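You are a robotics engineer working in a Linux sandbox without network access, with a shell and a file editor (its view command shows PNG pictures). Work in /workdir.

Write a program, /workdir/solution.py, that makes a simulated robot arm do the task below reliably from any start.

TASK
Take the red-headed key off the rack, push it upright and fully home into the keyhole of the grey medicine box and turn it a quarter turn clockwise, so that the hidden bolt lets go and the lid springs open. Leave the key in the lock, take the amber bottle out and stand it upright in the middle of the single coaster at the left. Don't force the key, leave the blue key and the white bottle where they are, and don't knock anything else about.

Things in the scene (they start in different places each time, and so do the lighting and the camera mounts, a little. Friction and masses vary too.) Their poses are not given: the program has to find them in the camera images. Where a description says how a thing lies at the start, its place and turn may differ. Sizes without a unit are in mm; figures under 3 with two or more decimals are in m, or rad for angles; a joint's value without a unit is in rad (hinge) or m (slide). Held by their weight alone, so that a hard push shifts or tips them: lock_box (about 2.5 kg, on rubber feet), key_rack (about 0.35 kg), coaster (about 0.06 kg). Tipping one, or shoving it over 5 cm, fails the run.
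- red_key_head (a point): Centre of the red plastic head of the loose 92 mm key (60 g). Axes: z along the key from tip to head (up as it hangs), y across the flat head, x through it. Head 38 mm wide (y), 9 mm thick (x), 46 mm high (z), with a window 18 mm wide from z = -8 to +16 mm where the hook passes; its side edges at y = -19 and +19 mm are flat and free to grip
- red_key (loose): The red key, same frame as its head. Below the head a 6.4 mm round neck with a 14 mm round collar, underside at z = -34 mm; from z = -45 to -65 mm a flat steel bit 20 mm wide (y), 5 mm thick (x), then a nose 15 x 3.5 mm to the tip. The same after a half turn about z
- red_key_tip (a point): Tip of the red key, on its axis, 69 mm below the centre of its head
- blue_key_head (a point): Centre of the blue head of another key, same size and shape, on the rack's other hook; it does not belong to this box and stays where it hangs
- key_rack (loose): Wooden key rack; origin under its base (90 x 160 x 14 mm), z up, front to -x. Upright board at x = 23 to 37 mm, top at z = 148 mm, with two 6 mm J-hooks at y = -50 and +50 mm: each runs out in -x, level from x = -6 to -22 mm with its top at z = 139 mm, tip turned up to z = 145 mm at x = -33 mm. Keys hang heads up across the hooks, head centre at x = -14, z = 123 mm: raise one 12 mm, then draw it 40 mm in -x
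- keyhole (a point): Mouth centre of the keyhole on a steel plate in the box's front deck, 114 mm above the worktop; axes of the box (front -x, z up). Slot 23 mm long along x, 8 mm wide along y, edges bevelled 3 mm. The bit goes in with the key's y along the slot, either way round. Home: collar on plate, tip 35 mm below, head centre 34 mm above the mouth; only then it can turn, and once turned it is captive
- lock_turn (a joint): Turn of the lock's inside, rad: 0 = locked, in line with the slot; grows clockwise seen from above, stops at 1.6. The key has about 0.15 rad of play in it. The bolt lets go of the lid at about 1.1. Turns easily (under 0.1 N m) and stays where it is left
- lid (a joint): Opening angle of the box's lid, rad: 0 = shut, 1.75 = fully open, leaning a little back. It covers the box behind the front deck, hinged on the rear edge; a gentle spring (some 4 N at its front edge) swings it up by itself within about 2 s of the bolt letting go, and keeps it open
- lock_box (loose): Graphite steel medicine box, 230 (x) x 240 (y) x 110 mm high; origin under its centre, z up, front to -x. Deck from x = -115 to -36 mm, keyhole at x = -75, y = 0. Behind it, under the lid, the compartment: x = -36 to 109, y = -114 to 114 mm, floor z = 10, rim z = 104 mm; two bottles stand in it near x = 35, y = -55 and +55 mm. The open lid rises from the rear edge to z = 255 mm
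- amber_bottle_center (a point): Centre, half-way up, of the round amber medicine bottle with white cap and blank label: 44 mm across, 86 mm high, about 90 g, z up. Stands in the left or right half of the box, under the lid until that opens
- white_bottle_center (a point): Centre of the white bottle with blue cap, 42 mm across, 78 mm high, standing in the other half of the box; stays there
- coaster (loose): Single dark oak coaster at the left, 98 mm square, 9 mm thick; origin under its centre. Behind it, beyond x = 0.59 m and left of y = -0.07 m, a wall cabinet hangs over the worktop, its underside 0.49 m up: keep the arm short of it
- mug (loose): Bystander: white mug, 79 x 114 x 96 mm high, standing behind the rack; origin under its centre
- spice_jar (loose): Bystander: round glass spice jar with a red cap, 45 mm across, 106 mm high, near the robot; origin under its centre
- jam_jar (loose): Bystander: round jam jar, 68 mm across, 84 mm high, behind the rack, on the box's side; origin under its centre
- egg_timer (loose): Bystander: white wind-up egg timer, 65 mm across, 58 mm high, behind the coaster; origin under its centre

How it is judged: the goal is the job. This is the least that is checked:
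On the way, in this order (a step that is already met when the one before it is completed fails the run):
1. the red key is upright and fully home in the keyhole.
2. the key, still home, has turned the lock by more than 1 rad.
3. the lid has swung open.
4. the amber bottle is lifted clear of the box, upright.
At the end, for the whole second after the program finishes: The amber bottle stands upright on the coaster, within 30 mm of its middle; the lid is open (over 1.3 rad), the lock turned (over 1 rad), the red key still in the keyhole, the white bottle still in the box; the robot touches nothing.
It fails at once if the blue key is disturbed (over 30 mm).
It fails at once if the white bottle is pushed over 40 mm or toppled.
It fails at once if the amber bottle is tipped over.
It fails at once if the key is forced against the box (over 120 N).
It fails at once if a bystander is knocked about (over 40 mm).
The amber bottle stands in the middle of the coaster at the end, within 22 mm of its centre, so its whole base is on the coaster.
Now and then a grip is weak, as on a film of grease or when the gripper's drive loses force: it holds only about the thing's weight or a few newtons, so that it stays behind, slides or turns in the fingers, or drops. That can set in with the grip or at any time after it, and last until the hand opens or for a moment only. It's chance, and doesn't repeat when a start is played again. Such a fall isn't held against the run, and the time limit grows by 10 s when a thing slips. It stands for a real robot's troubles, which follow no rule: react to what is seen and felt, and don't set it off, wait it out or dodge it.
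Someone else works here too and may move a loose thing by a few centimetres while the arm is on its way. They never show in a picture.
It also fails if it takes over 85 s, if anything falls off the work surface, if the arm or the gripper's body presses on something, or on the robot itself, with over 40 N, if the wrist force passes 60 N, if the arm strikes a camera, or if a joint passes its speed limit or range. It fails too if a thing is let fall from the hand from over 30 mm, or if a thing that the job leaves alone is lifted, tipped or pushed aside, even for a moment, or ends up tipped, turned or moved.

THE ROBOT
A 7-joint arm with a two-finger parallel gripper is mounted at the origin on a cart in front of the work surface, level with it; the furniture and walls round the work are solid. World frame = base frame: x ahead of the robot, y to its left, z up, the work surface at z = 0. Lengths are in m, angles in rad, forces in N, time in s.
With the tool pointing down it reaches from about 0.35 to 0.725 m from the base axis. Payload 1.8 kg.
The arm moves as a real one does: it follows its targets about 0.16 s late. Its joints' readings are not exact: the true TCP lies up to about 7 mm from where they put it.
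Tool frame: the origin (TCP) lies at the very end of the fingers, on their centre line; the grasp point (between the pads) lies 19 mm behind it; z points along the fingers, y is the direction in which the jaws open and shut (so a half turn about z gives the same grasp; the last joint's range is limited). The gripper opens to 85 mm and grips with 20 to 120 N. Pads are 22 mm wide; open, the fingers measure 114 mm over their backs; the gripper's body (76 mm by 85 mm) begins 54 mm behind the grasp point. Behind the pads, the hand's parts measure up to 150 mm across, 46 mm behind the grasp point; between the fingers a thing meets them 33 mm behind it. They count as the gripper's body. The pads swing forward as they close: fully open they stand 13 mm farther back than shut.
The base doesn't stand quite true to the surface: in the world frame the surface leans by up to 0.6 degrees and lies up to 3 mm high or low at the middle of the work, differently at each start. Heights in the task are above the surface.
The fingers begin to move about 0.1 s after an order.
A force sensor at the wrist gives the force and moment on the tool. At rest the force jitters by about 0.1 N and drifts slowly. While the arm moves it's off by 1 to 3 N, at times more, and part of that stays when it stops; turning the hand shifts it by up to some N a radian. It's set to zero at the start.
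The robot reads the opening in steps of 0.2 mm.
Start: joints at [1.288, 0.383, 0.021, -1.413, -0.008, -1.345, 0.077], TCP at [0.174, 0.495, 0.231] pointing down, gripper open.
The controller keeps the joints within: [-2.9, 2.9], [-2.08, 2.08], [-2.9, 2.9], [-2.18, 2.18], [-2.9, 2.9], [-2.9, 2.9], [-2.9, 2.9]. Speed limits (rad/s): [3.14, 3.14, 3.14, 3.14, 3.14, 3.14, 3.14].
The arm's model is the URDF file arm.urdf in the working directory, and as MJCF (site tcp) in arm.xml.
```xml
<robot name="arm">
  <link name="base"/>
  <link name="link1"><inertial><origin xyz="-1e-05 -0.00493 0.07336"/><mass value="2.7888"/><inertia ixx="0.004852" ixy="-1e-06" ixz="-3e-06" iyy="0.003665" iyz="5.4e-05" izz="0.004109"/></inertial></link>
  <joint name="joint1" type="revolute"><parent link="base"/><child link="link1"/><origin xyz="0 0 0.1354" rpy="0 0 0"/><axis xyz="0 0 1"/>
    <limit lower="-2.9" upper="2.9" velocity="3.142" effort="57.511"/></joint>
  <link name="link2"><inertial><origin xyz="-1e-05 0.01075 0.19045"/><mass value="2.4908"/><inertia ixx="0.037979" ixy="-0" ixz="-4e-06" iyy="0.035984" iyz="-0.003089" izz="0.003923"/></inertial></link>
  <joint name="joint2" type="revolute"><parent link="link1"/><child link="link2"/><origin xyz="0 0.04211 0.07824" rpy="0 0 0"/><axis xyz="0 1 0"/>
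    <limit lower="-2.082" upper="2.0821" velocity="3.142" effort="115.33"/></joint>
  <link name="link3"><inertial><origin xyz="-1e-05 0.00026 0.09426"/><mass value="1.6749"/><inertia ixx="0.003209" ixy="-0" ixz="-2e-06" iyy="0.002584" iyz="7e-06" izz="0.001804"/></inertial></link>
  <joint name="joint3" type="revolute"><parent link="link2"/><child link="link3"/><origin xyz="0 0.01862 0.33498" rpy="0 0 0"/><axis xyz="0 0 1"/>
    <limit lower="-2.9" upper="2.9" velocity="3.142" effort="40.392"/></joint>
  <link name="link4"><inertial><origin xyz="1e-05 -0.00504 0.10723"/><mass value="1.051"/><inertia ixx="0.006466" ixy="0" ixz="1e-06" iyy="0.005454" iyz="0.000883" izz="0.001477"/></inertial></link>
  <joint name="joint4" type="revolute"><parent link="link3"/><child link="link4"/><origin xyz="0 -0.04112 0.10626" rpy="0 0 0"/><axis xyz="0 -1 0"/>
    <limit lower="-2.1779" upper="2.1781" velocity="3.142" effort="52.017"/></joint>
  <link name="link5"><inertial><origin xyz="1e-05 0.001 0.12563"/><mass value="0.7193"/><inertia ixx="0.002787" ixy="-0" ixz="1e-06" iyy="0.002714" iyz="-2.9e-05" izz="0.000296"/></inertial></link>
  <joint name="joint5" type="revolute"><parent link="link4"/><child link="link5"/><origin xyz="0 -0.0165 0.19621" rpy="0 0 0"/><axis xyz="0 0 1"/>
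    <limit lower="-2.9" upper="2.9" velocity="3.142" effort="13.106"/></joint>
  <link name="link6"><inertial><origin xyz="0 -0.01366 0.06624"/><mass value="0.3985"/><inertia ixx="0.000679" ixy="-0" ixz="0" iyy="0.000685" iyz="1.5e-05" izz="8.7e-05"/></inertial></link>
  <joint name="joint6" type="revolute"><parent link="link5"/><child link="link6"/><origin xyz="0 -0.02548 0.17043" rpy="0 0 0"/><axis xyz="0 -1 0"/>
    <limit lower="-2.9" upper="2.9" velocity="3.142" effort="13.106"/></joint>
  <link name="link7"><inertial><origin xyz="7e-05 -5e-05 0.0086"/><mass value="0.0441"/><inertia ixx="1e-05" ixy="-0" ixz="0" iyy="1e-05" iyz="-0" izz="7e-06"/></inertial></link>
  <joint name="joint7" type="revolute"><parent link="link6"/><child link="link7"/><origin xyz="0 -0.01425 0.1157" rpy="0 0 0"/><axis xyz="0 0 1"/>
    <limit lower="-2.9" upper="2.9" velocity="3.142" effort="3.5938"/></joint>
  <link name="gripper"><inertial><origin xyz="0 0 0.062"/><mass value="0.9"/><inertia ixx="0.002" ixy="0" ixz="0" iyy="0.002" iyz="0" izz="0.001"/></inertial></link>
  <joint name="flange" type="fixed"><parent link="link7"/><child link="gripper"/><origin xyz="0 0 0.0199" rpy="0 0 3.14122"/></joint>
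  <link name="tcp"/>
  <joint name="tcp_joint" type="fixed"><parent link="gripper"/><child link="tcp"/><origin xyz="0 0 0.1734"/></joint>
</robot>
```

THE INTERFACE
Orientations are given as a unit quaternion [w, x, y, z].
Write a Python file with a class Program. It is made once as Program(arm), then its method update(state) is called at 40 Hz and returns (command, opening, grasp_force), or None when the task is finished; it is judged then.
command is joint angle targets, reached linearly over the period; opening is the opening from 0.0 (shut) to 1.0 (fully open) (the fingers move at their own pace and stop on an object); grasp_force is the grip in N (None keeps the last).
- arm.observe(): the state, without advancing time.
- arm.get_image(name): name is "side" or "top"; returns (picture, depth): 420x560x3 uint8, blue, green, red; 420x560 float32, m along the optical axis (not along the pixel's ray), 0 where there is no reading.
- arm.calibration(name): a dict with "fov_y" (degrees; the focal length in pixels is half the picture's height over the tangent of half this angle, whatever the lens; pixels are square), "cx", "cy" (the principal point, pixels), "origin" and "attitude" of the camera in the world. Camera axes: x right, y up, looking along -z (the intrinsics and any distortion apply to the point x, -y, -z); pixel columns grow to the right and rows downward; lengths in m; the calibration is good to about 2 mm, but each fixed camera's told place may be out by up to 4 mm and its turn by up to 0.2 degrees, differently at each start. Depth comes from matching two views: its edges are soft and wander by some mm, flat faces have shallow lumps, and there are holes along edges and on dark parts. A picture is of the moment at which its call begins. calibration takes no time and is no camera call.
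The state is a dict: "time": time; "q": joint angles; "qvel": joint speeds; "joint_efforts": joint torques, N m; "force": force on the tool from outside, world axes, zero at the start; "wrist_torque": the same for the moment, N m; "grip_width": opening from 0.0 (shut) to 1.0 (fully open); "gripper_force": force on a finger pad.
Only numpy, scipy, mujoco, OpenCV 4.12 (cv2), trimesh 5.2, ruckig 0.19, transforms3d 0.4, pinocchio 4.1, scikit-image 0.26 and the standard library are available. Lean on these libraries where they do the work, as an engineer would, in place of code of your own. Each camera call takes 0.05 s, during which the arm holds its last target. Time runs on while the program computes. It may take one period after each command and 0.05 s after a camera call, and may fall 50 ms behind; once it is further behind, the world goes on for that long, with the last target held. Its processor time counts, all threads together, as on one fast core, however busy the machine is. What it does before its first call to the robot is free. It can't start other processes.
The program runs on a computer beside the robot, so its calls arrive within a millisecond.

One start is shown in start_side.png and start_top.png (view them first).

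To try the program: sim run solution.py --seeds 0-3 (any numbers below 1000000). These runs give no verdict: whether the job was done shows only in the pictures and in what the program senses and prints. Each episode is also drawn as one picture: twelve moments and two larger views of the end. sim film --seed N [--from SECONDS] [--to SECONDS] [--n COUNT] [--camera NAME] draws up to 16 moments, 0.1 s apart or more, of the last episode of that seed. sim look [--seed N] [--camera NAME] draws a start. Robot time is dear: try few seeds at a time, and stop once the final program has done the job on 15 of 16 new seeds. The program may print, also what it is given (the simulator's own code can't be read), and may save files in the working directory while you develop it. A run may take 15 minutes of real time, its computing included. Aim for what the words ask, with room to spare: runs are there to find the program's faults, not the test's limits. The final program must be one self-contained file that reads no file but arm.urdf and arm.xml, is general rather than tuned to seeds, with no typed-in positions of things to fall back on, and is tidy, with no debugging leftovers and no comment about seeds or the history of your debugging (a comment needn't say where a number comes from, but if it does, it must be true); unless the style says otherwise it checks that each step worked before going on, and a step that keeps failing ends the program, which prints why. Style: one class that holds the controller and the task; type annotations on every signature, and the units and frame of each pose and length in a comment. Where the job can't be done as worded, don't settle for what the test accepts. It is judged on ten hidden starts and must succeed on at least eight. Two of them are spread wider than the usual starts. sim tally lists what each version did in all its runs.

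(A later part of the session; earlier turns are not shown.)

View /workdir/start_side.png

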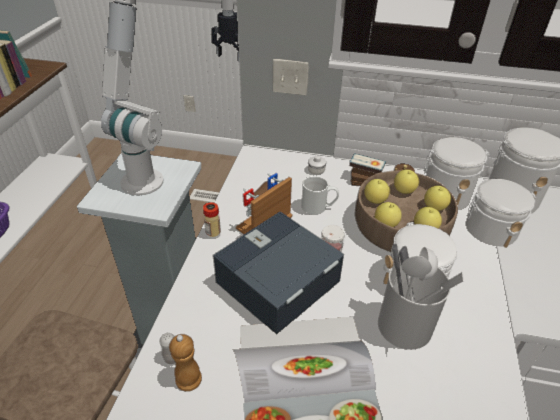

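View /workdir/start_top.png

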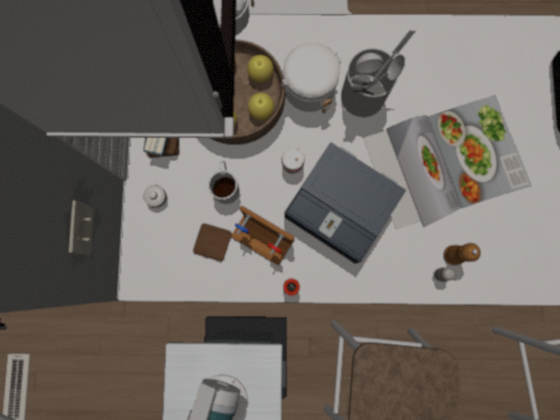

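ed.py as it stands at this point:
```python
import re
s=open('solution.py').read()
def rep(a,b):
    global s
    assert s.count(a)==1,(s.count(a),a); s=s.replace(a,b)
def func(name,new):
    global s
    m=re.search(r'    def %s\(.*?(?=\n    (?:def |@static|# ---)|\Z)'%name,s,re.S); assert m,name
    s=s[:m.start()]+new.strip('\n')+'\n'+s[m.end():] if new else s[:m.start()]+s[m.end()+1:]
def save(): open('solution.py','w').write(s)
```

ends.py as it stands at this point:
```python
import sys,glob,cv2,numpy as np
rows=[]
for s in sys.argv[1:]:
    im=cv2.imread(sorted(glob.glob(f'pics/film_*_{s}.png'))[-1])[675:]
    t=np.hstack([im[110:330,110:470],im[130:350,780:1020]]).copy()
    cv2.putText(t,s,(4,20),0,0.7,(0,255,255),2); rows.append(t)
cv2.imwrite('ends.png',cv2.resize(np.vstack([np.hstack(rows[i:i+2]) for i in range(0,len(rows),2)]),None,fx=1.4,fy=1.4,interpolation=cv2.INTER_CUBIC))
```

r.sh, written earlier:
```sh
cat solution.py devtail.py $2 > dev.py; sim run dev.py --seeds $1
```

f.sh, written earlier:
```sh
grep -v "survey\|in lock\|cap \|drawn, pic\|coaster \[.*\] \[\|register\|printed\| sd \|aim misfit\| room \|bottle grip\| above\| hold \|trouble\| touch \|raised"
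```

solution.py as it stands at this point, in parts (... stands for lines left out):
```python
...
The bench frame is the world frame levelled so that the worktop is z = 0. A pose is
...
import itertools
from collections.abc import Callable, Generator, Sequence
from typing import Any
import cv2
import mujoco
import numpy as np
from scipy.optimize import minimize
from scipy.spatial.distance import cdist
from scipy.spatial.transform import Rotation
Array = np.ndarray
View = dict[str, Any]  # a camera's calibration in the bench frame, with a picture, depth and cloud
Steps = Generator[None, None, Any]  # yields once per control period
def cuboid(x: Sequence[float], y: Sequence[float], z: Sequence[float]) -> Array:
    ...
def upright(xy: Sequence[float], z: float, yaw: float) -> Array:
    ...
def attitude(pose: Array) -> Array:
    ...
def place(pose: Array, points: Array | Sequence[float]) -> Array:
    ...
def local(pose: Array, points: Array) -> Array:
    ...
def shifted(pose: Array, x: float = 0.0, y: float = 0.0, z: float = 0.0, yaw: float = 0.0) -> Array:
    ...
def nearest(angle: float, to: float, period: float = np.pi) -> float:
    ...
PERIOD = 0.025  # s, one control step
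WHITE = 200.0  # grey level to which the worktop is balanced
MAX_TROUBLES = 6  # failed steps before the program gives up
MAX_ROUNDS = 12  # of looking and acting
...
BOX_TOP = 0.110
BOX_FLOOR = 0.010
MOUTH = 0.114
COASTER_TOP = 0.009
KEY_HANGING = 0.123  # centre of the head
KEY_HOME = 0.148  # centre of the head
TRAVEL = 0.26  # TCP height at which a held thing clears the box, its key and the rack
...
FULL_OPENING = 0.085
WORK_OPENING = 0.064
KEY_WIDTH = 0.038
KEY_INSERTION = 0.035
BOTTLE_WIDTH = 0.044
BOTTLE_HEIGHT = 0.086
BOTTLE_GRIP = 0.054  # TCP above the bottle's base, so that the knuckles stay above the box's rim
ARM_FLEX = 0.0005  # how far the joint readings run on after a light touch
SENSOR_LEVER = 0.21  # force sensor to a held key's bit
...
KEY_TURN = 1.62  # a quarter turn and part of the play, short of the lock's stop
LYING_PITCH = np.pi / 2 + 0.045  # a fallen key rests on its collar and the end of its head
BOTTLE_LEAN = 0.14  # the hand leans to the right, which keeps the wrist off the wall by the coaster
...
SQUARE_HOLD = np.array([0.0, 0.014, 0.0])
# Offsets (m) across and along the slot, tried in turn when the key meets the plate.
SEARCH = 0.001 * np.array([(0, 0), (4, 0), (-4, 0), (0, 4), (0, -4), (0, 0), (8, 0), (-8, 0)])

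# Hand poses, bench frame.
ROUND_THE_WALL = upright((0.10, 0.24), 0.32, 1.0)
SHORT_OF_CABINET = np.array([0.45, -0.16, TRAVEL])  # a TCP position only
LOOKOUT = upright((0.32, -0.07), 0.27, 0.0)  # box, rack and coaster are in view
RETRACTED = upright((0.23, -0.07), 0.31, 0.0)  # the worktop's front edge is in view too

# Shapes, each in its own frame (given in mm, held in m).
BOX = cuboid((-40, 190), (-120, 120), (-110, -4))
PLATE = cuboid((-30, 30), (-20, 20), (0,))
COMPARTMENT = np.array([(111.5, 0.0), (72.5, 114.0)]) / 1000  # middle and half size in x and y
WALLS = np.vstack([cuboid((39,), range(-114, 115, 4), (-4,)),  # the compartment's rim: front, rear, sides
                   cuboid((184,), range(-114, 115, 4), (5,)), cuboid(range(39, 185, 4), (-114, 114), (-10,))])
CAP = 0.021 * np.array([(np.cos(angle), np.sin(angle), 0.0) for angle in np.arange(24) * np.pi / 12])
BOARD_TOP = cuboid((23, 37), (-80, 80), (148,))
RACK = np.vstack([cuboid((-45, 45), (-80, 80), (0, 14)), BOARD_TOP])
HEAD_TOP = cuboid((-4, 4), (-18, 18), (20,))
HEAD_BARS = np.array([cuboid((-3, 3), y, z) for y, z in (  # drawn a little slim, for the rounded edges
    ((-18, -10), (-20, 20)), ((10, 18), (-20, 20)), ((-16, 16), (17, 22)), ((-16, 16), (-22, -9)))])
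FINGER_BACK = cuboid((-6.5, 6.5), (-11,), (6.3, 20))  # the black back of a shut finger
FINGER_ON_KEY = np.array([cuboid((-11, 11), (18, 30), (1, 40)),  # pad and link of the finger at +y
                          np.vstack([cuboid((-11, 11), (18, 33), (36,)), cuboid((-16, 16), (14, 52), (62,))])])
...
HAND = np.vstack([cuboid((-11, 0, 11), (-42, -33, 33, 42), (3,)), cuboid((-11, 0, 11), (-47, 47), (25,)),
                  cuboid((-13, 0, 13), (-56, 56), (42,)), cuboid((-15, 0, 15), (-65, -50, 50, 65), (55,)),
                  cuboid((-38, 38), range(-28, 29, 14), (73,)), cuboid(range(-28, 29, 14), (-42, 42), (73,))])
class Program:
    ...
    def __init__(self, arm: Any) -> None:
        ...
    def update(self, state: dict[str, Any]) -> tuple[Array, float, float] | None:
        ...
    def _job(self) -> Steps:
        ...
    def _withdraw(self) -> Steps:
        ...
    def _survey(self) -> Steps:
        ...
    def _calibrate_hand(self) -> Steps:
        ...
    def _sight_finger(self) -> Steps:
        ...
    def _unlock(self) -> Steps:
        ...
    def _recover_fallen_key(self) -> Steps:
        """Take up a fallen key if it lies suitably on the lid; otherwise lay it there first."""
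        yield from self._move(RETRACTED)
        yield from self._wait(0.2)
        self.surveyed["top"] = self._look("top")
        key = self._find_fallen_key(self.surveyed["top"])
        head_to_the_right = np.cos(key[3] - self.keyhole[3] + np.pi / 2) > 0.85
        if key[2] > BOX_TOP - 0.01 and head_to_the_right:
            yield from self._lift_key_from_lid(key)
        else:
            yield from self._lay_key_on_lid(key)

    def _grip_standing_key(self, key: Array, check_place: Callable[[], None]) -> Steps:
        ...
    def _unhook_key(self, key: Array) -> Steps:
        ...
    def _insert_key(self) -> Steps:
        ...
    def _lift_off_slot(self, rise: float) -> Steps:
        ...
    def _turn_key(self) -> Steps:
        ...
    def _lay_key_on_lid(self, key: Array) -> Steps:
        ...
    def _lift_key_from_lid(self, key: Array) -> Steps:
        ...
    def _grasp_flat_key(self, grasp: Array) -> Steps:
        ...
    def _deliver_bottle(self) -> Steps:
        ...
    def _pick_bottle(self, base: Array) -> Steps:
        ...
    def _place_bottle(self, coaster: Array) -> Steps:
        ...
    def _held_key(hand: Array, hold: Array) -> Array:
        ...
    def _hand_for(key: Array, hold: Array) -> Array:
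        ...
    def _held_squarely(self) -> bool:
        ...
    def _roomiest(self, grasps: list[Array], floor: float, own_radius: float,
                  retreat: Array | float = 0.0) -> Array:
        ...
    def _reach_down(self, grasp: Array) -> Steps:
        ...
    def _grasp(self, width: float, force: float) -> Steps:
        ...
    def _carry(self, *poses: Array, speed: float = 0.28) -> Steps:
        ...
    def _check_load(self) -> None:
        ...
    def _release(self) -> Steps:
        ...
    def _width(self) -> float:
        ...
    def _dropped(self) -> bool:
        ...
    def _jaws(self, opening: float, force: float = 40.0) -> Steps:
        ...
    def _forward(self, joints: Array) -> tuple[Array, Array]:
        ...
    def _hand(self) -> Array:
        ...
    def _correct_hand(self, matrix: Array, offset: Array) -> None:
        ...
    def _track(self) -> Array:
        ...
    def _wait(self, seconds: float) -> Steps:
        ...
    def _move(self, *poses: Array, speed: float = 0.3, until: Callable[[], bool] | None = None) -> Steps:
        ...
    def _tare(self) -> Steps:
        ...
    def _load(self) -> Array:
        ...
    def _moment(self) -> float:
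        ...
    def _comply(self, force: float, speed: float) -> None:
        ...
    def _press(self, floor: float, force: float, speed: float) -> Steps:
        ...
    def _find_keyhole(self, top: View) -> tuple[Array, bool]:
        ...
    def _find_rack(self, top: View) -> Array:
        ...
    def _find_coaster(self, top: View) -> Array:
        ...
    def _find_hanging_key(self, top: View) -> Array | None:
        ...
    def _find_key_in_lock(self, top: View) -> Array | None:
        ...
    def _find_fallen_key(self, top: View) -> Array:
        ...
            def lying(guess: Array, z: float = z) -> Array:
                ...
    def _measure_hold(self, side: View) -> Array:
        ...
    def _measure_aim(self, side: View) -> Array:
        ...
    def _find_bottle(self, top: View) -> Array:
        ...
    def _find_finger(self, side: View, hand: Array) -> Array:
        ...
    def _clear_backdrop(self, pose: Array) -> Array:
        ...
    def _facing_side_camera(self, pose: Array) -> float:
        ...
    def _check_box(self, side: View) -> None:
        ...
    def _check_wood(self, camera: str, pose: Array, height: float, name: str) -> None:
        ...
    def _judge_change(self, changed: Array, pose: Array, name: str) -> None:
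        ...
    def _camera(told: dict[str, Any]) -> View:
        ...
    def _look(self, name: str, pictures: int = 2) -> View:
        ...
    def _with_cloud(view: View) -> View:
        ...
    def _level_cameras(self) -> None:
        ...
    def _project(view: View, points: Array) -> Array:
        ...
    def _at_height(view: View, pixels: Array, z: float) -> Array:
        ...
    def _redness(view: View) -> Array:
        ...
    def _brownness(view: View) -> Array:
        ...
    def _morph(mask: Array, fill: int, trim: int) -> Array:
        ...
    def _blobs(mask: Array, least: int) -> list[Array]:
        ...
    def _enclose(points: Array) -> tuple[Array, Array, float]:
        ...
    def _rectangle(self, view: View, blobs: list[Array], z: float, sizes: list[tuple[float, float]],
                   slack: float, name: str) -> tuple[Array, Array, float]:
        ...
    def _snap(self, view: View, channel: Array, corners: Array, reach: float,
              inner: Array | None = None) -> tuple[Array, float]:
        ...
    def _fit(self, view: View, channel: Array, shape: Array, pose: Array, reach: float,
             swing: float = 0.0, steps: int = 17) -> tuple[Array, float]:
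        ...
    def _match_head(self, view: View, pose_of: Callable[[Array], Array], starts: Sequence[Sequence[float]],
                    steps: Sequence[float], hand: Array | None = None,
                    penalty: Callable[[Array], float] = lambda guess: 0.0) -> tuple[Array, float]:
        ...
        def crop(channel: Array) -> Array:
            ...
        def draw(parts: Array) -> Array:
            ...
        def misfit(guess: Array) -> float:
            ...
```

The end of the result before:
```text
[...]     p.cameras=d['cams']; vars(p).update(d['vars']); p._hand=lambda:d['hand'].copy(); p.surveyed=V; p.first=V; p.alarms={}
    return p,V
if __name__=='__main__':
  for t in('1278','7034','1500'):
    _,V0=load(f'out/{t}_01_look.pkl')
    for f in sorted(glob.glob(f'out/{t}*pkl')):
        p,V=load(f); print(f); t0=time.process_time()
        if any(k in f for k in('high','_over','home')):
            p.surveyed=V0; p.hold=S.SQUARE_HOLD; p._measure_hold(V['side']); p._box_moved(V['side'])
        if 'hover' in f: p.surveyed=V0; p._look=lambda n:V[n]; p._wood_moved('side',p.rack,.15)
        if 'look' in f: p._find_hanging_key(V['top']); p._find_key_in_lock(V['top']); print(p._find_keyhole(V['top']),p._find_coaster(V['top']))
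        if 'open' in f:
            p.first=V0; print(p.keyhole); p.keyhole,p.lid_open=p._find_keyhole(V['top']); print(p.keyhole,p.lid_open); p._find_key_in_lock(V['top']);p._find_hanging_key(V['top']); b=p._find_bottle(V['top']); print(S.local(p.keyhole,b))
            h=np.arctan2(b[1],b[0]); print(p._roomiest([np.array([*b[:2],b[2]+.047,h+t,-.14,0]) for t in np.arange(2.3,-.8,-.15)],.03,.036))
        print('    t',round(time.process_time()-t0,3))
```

```bash
cd /workdir && cp solution.py solution_prev.py && python - <<'EOF'
from ed import *
rep('''LOOKOUT = upright((0.32, -0.07), 0.27, 0.0)  # box, rack and coaster are in view
RETRACTED = upright((0.23, -0.07), 0.31, 0.0)  # the worktop's front edge is in view too
''','''LOOKOUT = upright((0.23, -0.07), 0.31, 0.0)  # the arm hides none of the work from the top camera
''')
rep('''        yield from self._move(RETRACTED)
        yield from self._wait(0.2)
        self.surveyed["top"] = self._look("top")
''','')
save()
EOF
pyflakes solution.py; grep -n RETRACTED solution.py; sim run solution.py --seeds 110-113; python ends.py 110 111 112 113
```

View /workdir/ends.png

```text
seed 110: ran (43.54 s, 0.12 s of it while the program computed)
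  peaks (forces smoothed over 0.04 s; joint_speed as a share of its limit): {'wrist_N': 20.17, 'joint_speed': 0.72}
  printed:
    Done at 42.0 s: the box is open and the bottle is on the coaster
seed 111: ran (42.95 s, 0.2 s of it while the program computed)
  peaks (forces smoothed over 0.04 s; joint_speed as a share of its limit): {'wrist_N': 20.66, 'joint_speed': 0.72}
  printed:
    Done at 41.4 s: the box is open and the bottle is on the coaster
seed 112: ran (58.56 s, 0.13 s of it while the program computed)
  peaks (forces smoothed over 0.04 s; joint_speed as a share of its limit): {'wrist_N': 20.31, 'joint_speed': 0.72}
  printed:
    29.6 s: the key doesn't find the slot
    Done at 57.0 s: the box is open and the bottle is on the coaster
seed 113: ran (44.14 s, 0.17 s of it while the program computed)
  peaks (forces smoothed over 0.04 s; joint_speed as a share of its limit): {'wrist_N': 20.48, 'joint_speed': 0.71}
  printed:
    Done at 42.6 s: the box is open and the bottle is on the coaster
seed 110 drawn, picture: /workdir/pics/film_73_110.png
seed 111 drawn, picture: /workdir/pics/film_73_111.png
seed 112 drawn, picture: /workdir/pics/film_73_112.png
seed 113 drawn, picture: /workdir/pics/film_73_113.png
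4 run
```

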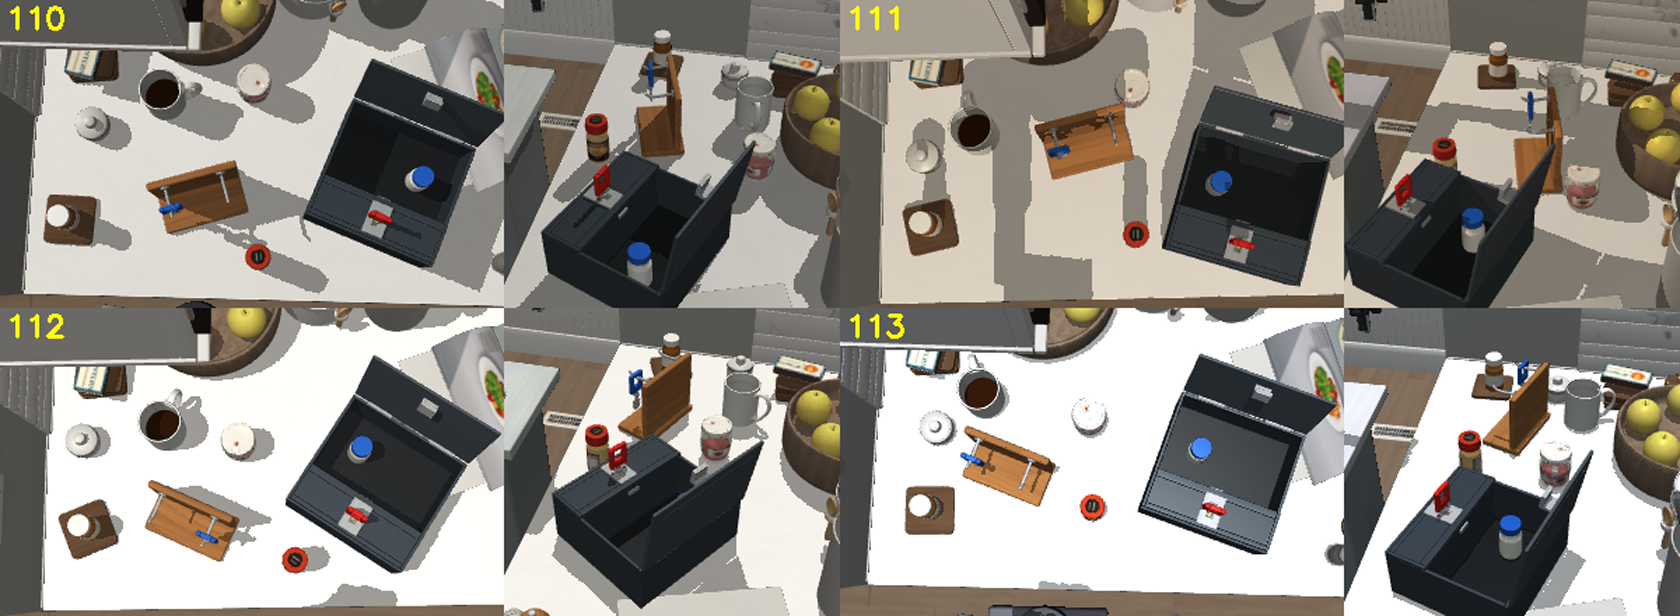

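```bash
cd /workdir && cat r.sh f.sh devtail.py; sed -i 's/^LOOKOUT = upright((0.32, -0.07), 0.27, 0.0)/LOOKOUT = upright((0.23, -0.07), 0.31, 0.0)/' solution_dbg.py; rm -rf out3; mv out out3; mkdir out; sed 's/solution.py/solution_dbg.py/' r.sh > r2.sh; sh r2.sh 112 > run.txt; cat run.txt; ls out
```

```text
cat solution.py devtail.py $2 > dev.py; sim run dev.py --seeds $1
grep -v "backdrop\| sd \| finger (\|hanging\|drawn\|survey\|cap \|drawn, pic\|coaster \[.*\] \[\|register\|printed\|aim misfit\|bottle grip\| above\| hold \|trouble\| touch \|raised"

import pickle, os
np.set_printoptions(precision=4, suppress=True, linewidth=200)
_P = Program
class Program(_P):
    def __init__(s, arm):
        s.tag = "%04d" % (int(arm.calibration('top')['origin'][0]*1e7) % 10000); s.n = 0; s.log = []; s.dump=[]
        print('tag', s.tag); super().__init__(arm)
    def dbg(s, *a, shot=None):
        print("%.1f" % s.state['time'], *[round(float(x),4) if isinstance(x,(float,np.floating)) else x for x in a])
        if shot:
            d = {n: s.arm.get_image(n) for n in s.cameras}
            d['cams'] = {n: {k: c[k] for k in ('focal','centre','turn','origin','gain')} for n, c in s.cameras.items()}
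            d['hand'] = s._hand(); d['vars'] = {k: v.copy() for k, v in vars(s).items() if isinstance(v, np.ndarray)}
            s.dump.append((f'out/{s.tag}_{s.n:02d}_{shot}.pkl', d)); s.n += 1
    def update(s, st):
        try: r = super().update(st)
        except Exception:
            import traceback; traceback.print_exc(); r=None
        s.log.append(np.r_[st['time'], s.target, s._hand(), st['force'], st['wrist_torque'], st['grip_width']*85, st['gripper_force'], st['q']])
        if r is None or (st["time"] > 84 and s.dump):
            np.save(f'out/{s.tag}_log.npy', s.log)
            [pickle.dump(d, open(f,"wb")) for f,d in s.dump]; s.dump=[]
        return r
seed 112: ran (60.93 s, 0.1 s of it while the program computed)
  peaks (forces smoothed over 0.04 s; joint_speed as a share of its limit): {'wrist_N': 20.86, 'joint_speed': 0.72}
  printed:
    tag 4032
    0.0 register [-0.0007  0.0066] 66.1398
    2.3 survey [ 0.4257 -0.2817  0.114  -0.5873] False [ 0.4255  0.017   0.     -0.4357]
    5.7 touch 0.0034 [-1.3878  1.318  11.5326  0.2381  0.224  -0.0133]
    5.7 backdrop [-0.02  0.02  0.02] 200.0
    8.3 sd [0.1106 0.4006] 0.3977
    8.3 finger (0.0015+0.0092j)
    8.3 backdrop [-0.01 -0.06  0.  ] 172.1461
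    10.7 sd [0.293  0.5378] 0.4459
    10.7 finger (-0.0003+0.0101j)
    10.7 hanging [-0.0139  0.0503  0.123 ] 75.4204 39
    14.2 grasp 0.0367 78.9106 [0.1708 0.3816 4.6195 0.0842 0.0033 0.0272]
    14.8 raised [ 0.3808 -0.4355 -0.4511  0.008  -0.01    0.0116]
    16.2 drawn [-0.0353  0.0003 -0.001 ]
    18.9 measure [-0.0013  0.0123 -0.0004] 0.0541
    18.9 hold [0.     0.0132 0.    ]
    20.1 aim misfit 0.0462
    20.1 aim [-0.001   0.0001  0.      0.      0.      0.    ] try [0. 0.]
    21.5 pressed True [-0.0007  0.0001  0.0294] [-3.1429  3.1782 17.4016  0.7555  0.6166  0.0134]
    21.5 measure [-0.0004  0.013  -0.0086] 0.0593
    23.4 measure [-0.001   0.0128 -0.0046] 0.0499
    23.4 hold [0.     0.0129 0.    ]
    24.6 aim misfit 0.0455
    24.6 aim [-0.0011  0.0003  0.      0.      0.     -0.0008] try [0.004 0.   ]
    25.9 pressed True [ 0.0004 -0.0003  0.034 ] [-3.7672  2.8522 19.0936  0.6789  0.8265 -0.0044]
    25.9 measure [-0.0006  0.0137 -0.0033] 0.059
    27.6 measure [-0.0009  0.0125 -0.0016] 0.0527
    27.6 hold [0.     0.0129 0.    ]
    28.7 aim misfit 0.0429
    28.7 aim [-0.0011  0.0001  0.      0.      0.     -0.0014] try [-0.004  0.   ]
    30.0 pressed True [-0.0016 -0.0001  0.0343] [-3.5369  2.6925 19.507   0.6554  0.8865  0.0086]
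    30.0 measure [-0.0007  0.013  -0.0016] 0.0612
    30.8 s: the key doesn't find the slot
    30.8 trouble
    32.6 survey [ 0.4256 -0.2816  0.114  -0.5896] False [ 0.4249  0.0163  0.     -0.438 ]
    34.6 measure [-0.0011  0.0129 -0.0041] 0.046
    34.6 hold [0.     0.0129 0.    ]
    35.8 aim misfit 0.0457
    35.8 aim [-0.0012  0.0001  0.      0.      0.     -0.    ] try [0.    0.004]
    38.5 pressed True [ 0.0002 -0.0002 -0.0007] [-4.1081  2.7731 18.7173  0.5787  0.7371 -0.0166]
    38.5 measure [-0.0015  0.0144 -0.0074] 0.0453
    41.4 turned False [-0.8833 -0.3645  9.8657  0.0605 -0.0589  0.0988] 0.0367
    43.8 survey [ 0.4252 -0.282   0.114  -0.5861] True [ 0.4247  0.016   0.     -0.4371]
    43.8 in lock 68 0.1459 [-0.001  0.002] 1.5354 69.6425
    43.8 coaster [0.4177 0.2159] [0.0882 0.0896]
    43.8 bottle [ 0.4826 -0.3821  0.01  ] [ 0.1032 -0.0517 -0.104 ] coaster [0.4177 0.2159] [ 0.0649 -0.598   0.001 ]
    43.8 room [11. 11.  8.  8.  6.  6.  6.  6.  6.  6.  6.  6.  6.  6.  6.  7.  7.  6.  5.  4.  4.  5.  6.  6.  6.  6.  7.  8. 10.  8.  6.  6.  6.  6.] 0
    48.8 grasp 0.0386 60.4982 [ 0.1533 -0.475   5.4825  0.0527 -0.0209 -0.0059]
    48.8 bottle grip 0.0386 [ 0.1533 -0.475   5.4825  0.0527 -0.0209 -0.0059]
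    54.1 above
    56.4 placed True [ 0.0014  0.0008 -0.0002  0.0004 -0.0025 -0.0039] [-1.9195 -1.2858 13.7149  0.2201  0.4687  0.0535]
    59.3 survey [ 0.4254 -0.2819  0.114  -0.59  ] True [ 0.4251  0.0168  0.     -0.4344]
    59.3 coaster [0.4177 0.2159] [0.0882 0.0896]
    59.3 bottle [0.4187 0.2111 0.01  ] [-0.2799  0.4059 -0.104 ] coaster [0.4177 0.2159] [ 0.001  -0.0048  0.001 ]
    Done at 59.3 s: the box is open and the bottle is on the coaster
seed 112 drawn, picture: /workdir/pics/film_74_112.png
1 run
4032_00_look.pkl
4032_01_cal.pkl
4032_02_cal.pkl
4032_03_hold.pkl
4032_04_aim.pkl
4032_05_home.pkl
4032_06_hold.pkl
4032_07_aim.pkl
4032_08_home.pkl
4032_09_hold.pkl
4032_10_aim.pkl
4032_11_home.pkl
4032_12_trouble.pkl
4032_13_look.pkl
4032_14_hold.pkl
4032_15_aim.pkl
4032_16_home.pkl
4032_17_turned.pkl
4032_18_look.pkl
4032_19_bgrip.pkl
4032_20_above.pkl
4032_21_placed.pkl
4032_22_look.pkl
4032_log.npy
```

```bash
cd /workdir && python - <<'EOF'
import numpy as np, solution as S
np.set_printoptions(precision=1, suppress=True, linewidth=200)
L=np.load('out/4032_log.npy'); K=S.upright((0.4257,-0.2817),0.134,-0.5873); R=S.attitude(K)
for a,b in((20.1,21.9),(24.9,26.2),(35.8,39.2)):
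    i0=np.searchsorted(L[:,0],a); z=L[i0-3:i0,13:19].mean(0)
    for r in L[(L[:,0]>a)&(L[:,0]<b)][::2]:
        w=r[13:19]-z; print('%.2f'%r[0],1000*S.local(K,r[1:4]),1000*S.local(K,r[7:10]),w[:3]@R,np.array([-w[4],w[3],0])@R/.21)
    print()
EOF
```

```text
20.12 [-0.   0.  47.8] [ 0.1  0.3 47.8] [-0.1 -0.1  0. ] [ 0.  -0.1  0. ]
20.38 [ 0.2  0.1 46.9] [-0.   0.  47.8] [0.3 0.1 0.2] [ 0.1 -0.1  0. ]
20.43 [ 0.6  0.3 45.3] [-0.  -0.  47.8] [0.  0.  0.2] [ 0.  -0.1  0. ]
20.48 [ 0.9  0.5 44. ] [ 0.1  0.  47.7] [ 0.  -0.3  0.2] [-0.  -0.1  0. ]
20.52 [ 0.9  0.5 43.8] [ 0.3  0.1 47.4] [ 0.2 -0.1  0.3] [ 0.  -0.1  0. ]
20.57 [ 0.9  0.5 42.6] [ 0.6  0.2 47.1] [-0.1 -0.1  0.1] [-0.1 -0.1  0. ]
20.62 [ 0.9  0.5 41.3] [ 0.8  0.3 46.8] [ 0.3 -0.  -0.3] [-0. -0.  0.]
20.68 [ 0.9  0.5 40.1] [ 1.   0.2 46.2] [ 0.1 -0.2  0.2] [-0. -0.  0.]
20.73 [ 0.9  0.5 38.9] [ 1.   0.1 44.9] [ 0.6 -0.4 -0. ] [ 0.  -0.1  0. ]
20.77 [ 0.9  0.5 37.6] [ 1.   0.3 43.5] [ 0.4 -0.1  0. ] [-0.  -0.1  0. ]
20.82 [ 0.9  0.5 36.4] [ 1.   0.3 42. ] [ 0.3 -0.1 -0.3] [0. 0. 0.]
20.88 [ 0.9  0.5 35.1] [ 1.   0.2 40.5] [ 0.2  0.2 -0.2] [-0.  -0.2  0. ]
20.93 [ 0.9  0.5 33.9] [ 1.   0.2 39. ] [ 0.4 -0.3 -0.4] [ 0. -0.  0.]
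20.98 [ 0.9  0.5 32.6] [ 1.   0.2 37.6] [ 0.2 -0.1 -0.4] [-0. -0.  0.]
21.02 [ 0.9  0.5 31.4] [ 0.9  0.2 36.2] [-0.3 -0.6 -0.3] [-0. -0.  0.]
21.07 [ 0.9  0.5 30.2] [ 0.9  0.1 34.9] [-0.2  0.4  0.2] [-0.5  0.   0. ]
21.12 [ 0.9  0.5 28.9] [ 0.7  0.2 33.5] [-0.6  0.3  0.3] [-0.6 -0.1  0. ]
21.18 [ 0.9  0.5 27.7] [ 0.7  0.2 32.1] [0.2 0.3 1. ] [-0.6 -0.1  0. ]
21.23 [ 0.9  0.5 26.9] [ 0.8  0.1 31.4] [-1.   0.4  5.5] [-1.7  0.3  0. ]
21.27 [ 0.7  0.5 26.7] [ 0.8  0.  31.1] [-2.9  0.4  9.4] [-2.9  0.6  0. ]
21.32 [ 0.5  0.6 26.6] [ 0.8 -0.1 30.8] [-3.8  0.6 12.2] [-3.8  0.8  0. ]
21.38 [ 0.1  0.7 26.7] [ 0.9 -0.1 30.6] [-4.2  0.5 13.5] [-4.2  1.   0. ]
21.43 [-0.2  0.8 26.8] [ 0.9 -0.1 30.5] [-4.6  0.7 15.1] [-4.5  1.1  0. ]
21.48 [-0.6  0.9 26.9] [ 0.9 -0.2 30.3] [-4.5  0.8 16.3] [-4.6  1.3  0. ]
21.52 [-0.7  0.9 27. ] [ 0.8 -0.2 30.2] [-4.4  0.9 17.4] [-4.4  1.3  0. ]
21.77 [-0.7  0.9 27.1] [ 0.8 -0.2 29.9] [-4.1  1.2 18.5] [-4.   1.3  0. ]
21.82 [-0.7  0.9 27.6] [ 0.8 -0.2 29.9] [-4.1  1.  18.8] [-3.9  1.3  0. ]
21.88 [-0.7  0.9 28.6] [ 0.8 -0.2 29.9] [-4.1  1.2 18.3] [-3.9  1.4  0. ]

24.93 [ 0.9  3.8 44.6] [ 0.1  0.1 48. ] [ 0.3 -0.1 -0.1] [-0.1  0.1  0. ]
24.98 [ 1.   4.4 44.1] [ 0.3  0.2 47.8] [ 0.2 -0.3  0.1] [-0. -0.  0.]
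25.02 [ 1.   4.4 43.4] [ 0.6  0.5 47.5] [ 0.5 -0.3  0.2] [-0.  -0.1  0. ]
25.07 [ 1.   4.4 42.2] [ 0.8  0.7 47.4] [ 0.4 -0.7  0.5] [-0.1 -0.2  0. ]
25.12 [ 1.   4.4 41. ] [ 1.1  1.8 46.8] [ 0.1 -0.2  0.8] [ 0. -0.  0.]
25.18 [ 1.   4.4 39.7] [ 1.1  2.8 45.6] [ 0.3 -0.4 -0.6] [-0. -0.  0.]
25.23 [ 1.   4.4 38.5] [ 1.1  3.3 44.3] [ 0.3  0.1 -0.5] [-0. -0.  0.]
25.27 [ 1.   4.4 37.2] [ 1.1  3.9 42.8] [-0.  -0.2 -0.8] [-0.   0.1  0. ]
25.32 [ 1.   4.4 36. ] [ 1.1  4.1 41.4] [-0.4 -0.2 -0.2] [-0.  0.  0.]
25.38 [ 1.   4.4 34.8] [ 1.1  4.2 39.9] [-0.2 -0.1 -0. ] [-0.1 -0.   0. ]
25.43 [ 1.   4.4 33.5] [ 1.1  4.4 38.4] [-0.5 -0.3 -0.1] [ 0.  -0.1  0. ]
25.48 [ 1.   4.4 32.3] [ 1.1  4.5 37. ] [-0.4  0.1 -0.1] [-0. -0.  0.]
25.52 [ 1.   4.4 31.2] [ 1.2  4.5 35.9] [-0.6  0.5  4.4] [-0.8  0.3  0. ]
25.57 [ 1.   4.5 30.7] [ 1.2  4.4 35.7] [-2.1  0.6  8.3] [-2.3  0.6  0. ]
25.62 [ 0.7  4.5 30.6] [ 1.3  4.5 35.5] [-3.2  0.6 11.8] [-3.5  0.6  0. ]
25.68 [ 0.4  4.6 30.7] [ 1.3  4.6 35.4] [-3.6  0.1 14. ] [-4.3  0.3  0. ]
25.73 [ 0.   4.5 30.8] [ 1.4  4.8 35.3] [-4.2  0.  15.4] [-4.8 -0.   0. ]
25.77 [-0.4  4.5 30.9] [ 1.4  4.8 35.2] [-4.3  0.1 16.9] [-4.9  0.2  0. ]
25.82 [-0.8  4.6 31.1] [ 1.4  4.7 35.1] [-4.6  0.4 18.8] [-5.   0.5  0. ]
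26.07 [-0.8  4.6 31.2] [ 1.2  4.8 34.9] [-3.9  0.3 19.9] [-4.2  0.5  0. ]
26.12 [-0.8  4.6 31.6] [ 1.2  4.8 34.9] [-3.8  0.2 19.9] [-4.1  0.5  0. ]
26.18 [-0.8  4.6 32.6] [ 1.2  4.8 34.9] [-3.8  0.2 19.7] [-4.1  0.4  0. ]

35.83 [-0.1  0.1 48. ] [-0.   0.4 48.1] [ 0.3 -0.1  0.2] [-0.1  0.   0. ]
36.08 [-0.7  0.2 47.3] [-0.1  0.  48.1] [ 0.   0.  -0.1] [-0.1  0.1  0. ]
36.12 [-1.8  0.4 45.7] [-0.1 -0.  48. ] [ 0.4 -0.1  0. ] [-0.  0.  0.]
36.17 [-2.8  0.6 44.4] [-0.3 -0.  47.7] [ 0.8  0.1 -0.1] [-0.1  0.   0. ]
36.23 [-3.1  0.6 44.1] [-0.5 -0.  47. ] [ 0.3 -0.1 -0.3] [-0.1  0.   0. ]
36.27 [-3.1  0.6 43.4] [-1.1 -0.  46.1] [-0.1 -0.1 -0.1] [0. 0. 0.]
36.33 [-3.1  0.6 42.2] [-1.8 -0.  45.3] [-0.2  0.1  0.1] [-0.1  0.   0. ]
36.38 [-3.1  0.6 41. ] [-2.3 -0.1 44.5] [ 0.  -0.4  0.2] [-0.1 -0.   0. ]
36.42 [-3.1  0.6 39.8] [-2.5 -0.2 43.8] [ 0.2 -0.2  0.4] [ 0.  -0.1  0. ]
36.48 [-3.1  0.6 38.6] [-2.7 -0.1 43. ] [0.1 0.1 0.4] [-0.1  0.   0. ]
36.52 [-3.1  0.6 37.4] [-2.8 -0.1 42.3] [-0.1  0.2  0.3] [-0.1  0.   0. ]
36.58 [-3.1  0.6 36.2] [-2.8 -0.2 41.7] [ 0.2 -0.   0.2] [-0.1 -0.1  0. ]
36.62 [-3.1  0.6 35. ] [-2.8 -0.2 41. ] [-0.2 -0.3  0.6] [-0.1 -0.1  0. ]
36.67 [-3.1  0.6 33.8] [-2.8 -0.2 40.1] [0.1 0.  0.7] [ 0.  -0.1  0. ]
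36.73 [-3.1  0.6 32.6] [-2.8 -0.  38.7] [ 0.1 -0.  -0. ] [-0.1 -0.   0. ]
36.77 [-3.1  0.6 31.3] [-2.9  0.2 37.2] [ 0.8 -1.1 -0.1] [-0.1 -0.1  0. ]
36.83 [-3.1  0.6 30.1] [-2.9  0.2 35.7] [ 0.3 -0.1  0.1] [-0.1 -0.   0. ]
36.88 [-3.1  0.6 28.8] [-3.   0.3 34.2] [ 0.3 -0.1 -0.5] [-0.  -0.1  0. ]
36.92 [-3.1  0.6 27.6] [-3.   0.4 32.8] [ 0.4  0.3 -0.5] [-0.1 -0.   0. ]
36.98 [-3.1  0.6 26.3] [-3.   0.5 31.3] [ 0.3  0.3 -0.3] [-0.1 -0.   0. ]
37.02 [-3.1  0.6 25.1] [-3.   0.5 29.9] [-0.5  0.1 -0.4] [-0.1  0.1  0. ]
37.08 [-3.1  0.6 23.9] [-3.   0.5 28.6] [-0.3  0.   0.3] [-0.1  0.   0. ]
37.12 [-3.1  0.6 22.6] [-3.1  0.5 27.2] [ 0.1 -0.2  0.3] [-0.1 -0.1  0. ]
37.17 [-3.1  0.6 21.5] [-3.1  0.5 25.9] [ 0.1 -0.1  0.8] [-0.1 -0.   0. ]
37.23 [-3.1  0.6 20.2] [-3.1  0.5 24.6] [ 0.3 -0.5 -0.1] [-0.1 -0.   0. ]
37.27 [-3.1  0.6 19. ] [-3.1  0.5 23.4] [ 0.  -0.7 -0. ] [-0.1  0.   0. ]
37.33 [-3.1  0.6 17.7] [-3.1  0.5 22.2] [-0.1 -0.3  0.1] [-0.1 -0.   0. ]
37.38 [-3.1  0.6 16.6] [-3.   0.6 20.9] [-0.2 -0.4  0.5] [-0.  0.  0.]
37.42 [-3.1  0.6 15.3] [-3.1  0.8 19.7] [-0.   0.3 -0.1] [-0. -0.  0.]
37.48 [-3.1  0.6 14.1] [-3.   0.7 18.4] [-0.  -0.5 -0.4] [-0. -0.  0.]
37.52 [-3.1  0.6 12.8] [-3.   0.6 17.2] [ 0.5 -0.3  0.2] [-0.  -0.1  0. ]
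37.58 [-3.1  0.6 11.6] [-3.   0.7 16. ] [ 0.2 -0.2 -0. ] [-0.1 -0.1  0. ]
37.62 [-3.1  0.6 10.4] [-3.1  0.7 14.7] [0.2 0.1 0. ] [-0. -0.  0.]
37.67 [-3.1  0.6  9.1] [-3.1  0.6 13.5] [ 0.1  0.2 -0.2] [-0.1 -0.   0. ]
37.73 [-3.1  0.6  7.9] [-3.   0.6 12.3] [ 0.6 -0.  -0.1] [-0. -0.  0.]
37.77 [-3.1  0.6  6.7] [-3.1  0.7 11. ] [0.5 0.  0.3] [-0.1 -0.   0. ]
37.83 [-3.1  0.6  5.5] [-3.1  0.7  9.8] [-0.2 -0.2  0.5] [ 0. -0.  0.]
37.88 [-3.1  0.6  4.3] [-3.   0.6  8.6] [ 0.2 -0.6  0.4] [-0.1 -0.1  0. ]
37.92 [-3.1  0.6  3.1] [-3.1  0.7  7.4] [-0.1 -0.6  0.4] [-0. -0.  0.]
37.98 [-3.1  0.6  1.9] [-3.   0.7  6.1] [-0.  -0.6  0.3] [-0.1 -0.   0. ]
38.02 [-3.1  0.6  0.7] [-3.1  0.6  4.9] [ 0.1 -0.1  0. ] [-0.1  0.   0. ]
38.08 [-3.1  0.6 -0.6] [-3.   0.6  3.7] [-0.2 -0.1  0. ] [-0.  -0.1  0. ]
38.12 [-3.1  0.6 -1.8] [-3.1  0.7  2.5] [-0.2 -0.4  0.1] [-0.1 -0.1  0. ]
38.17 [-3.1  0.6 -3.1] [-3.   0.7  1.3] [ 0.6 -0.8 -0.2] [-0.1  0.   0. ]
38.23 [-3.1  0.6 -3.8] [-3.   0.6  0.9] [-0.4  0.   5.8] [-0.6  0.5  0. ]
38.27 [-3.2  0.7 -3.9] [-3.   0.7  0.7] [-2.3  0.  10.8] [-2.4  0.6  0. ]
38.33 [-3.4  0.7 -3.8] [-2.9  0.8  0.6] [-3.3  0.2 13.1] [-3.5  0.1  0. ]
38.38 [-3.7  0.6 -3.7] [-2.9  0.8  0.5] [-3.5 -0.2 15.4] [-4.1 -0.2  0. ]
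38.42 [-4.   0.6 -3.6] [-2.9  0.7  0.5] [-4.3  0.1 17.1] [-4.4  0.3  0. ]
38.48 [-4.4  0.7 -3.4] [-2.9  0.7  0.4] [-4.6  0.3 18. ] [-4.5  0.3  0. ]
38.73 [-4.7  0.7 -3. ] [-2.9  0.7  0.3] [-4.4  0.8 21. ] [-4.4  0.5  0. ]
38.77 [-5.1  0.7 -2.6] [-2.9  0.7  0.3] [-4.5  0.5 21.1] [-4.4  0.6  0. ]
38.83 [-5.3  0.8 -2.2] [-2.9  0.7  0.3] [-3.8  0.3 19.8] [-3.7  0.4  0. ]
38.88 [-5.6  0.8 -1.8] [-3.   0.8  0.3] [-3.3  0.4 18.7] [-3.2  0.3  0. ]
38.92 [-5.8  0.8 -1.4] [-3.   0.8  0.4] [-2.6  0.1 17.6] [-2.6  0.1  0. ]
38.98 [-5.9  0.8 -1. ] [-3.   0.9  0.4] [-2.   0.1 16.1] [-1.9  0.   0. ]
39.02 [-5.9  0.7 -0.6] [-3.1  0.9  0.5] [-1.6  0.2 15.1] [-1.3 -0.   0. ]
39.08 [-5.9  0.7 -0.2] [-3.1  0.9  0.5] [-0.8 -0.1 14.1] [-0.9 -0.1  0. ]
39.12 [-5.9  0.7  0.2] [-3.1  1.   0.6] [-0.5 -0.6 12.8] [-0.5 -0.1  0. ]
39.17 [-5.9  0.7  0.6] [-3.2  1.   0.6] [-0.3 -0.5 12.3] [ 0.1 -0.1  0. ]
```

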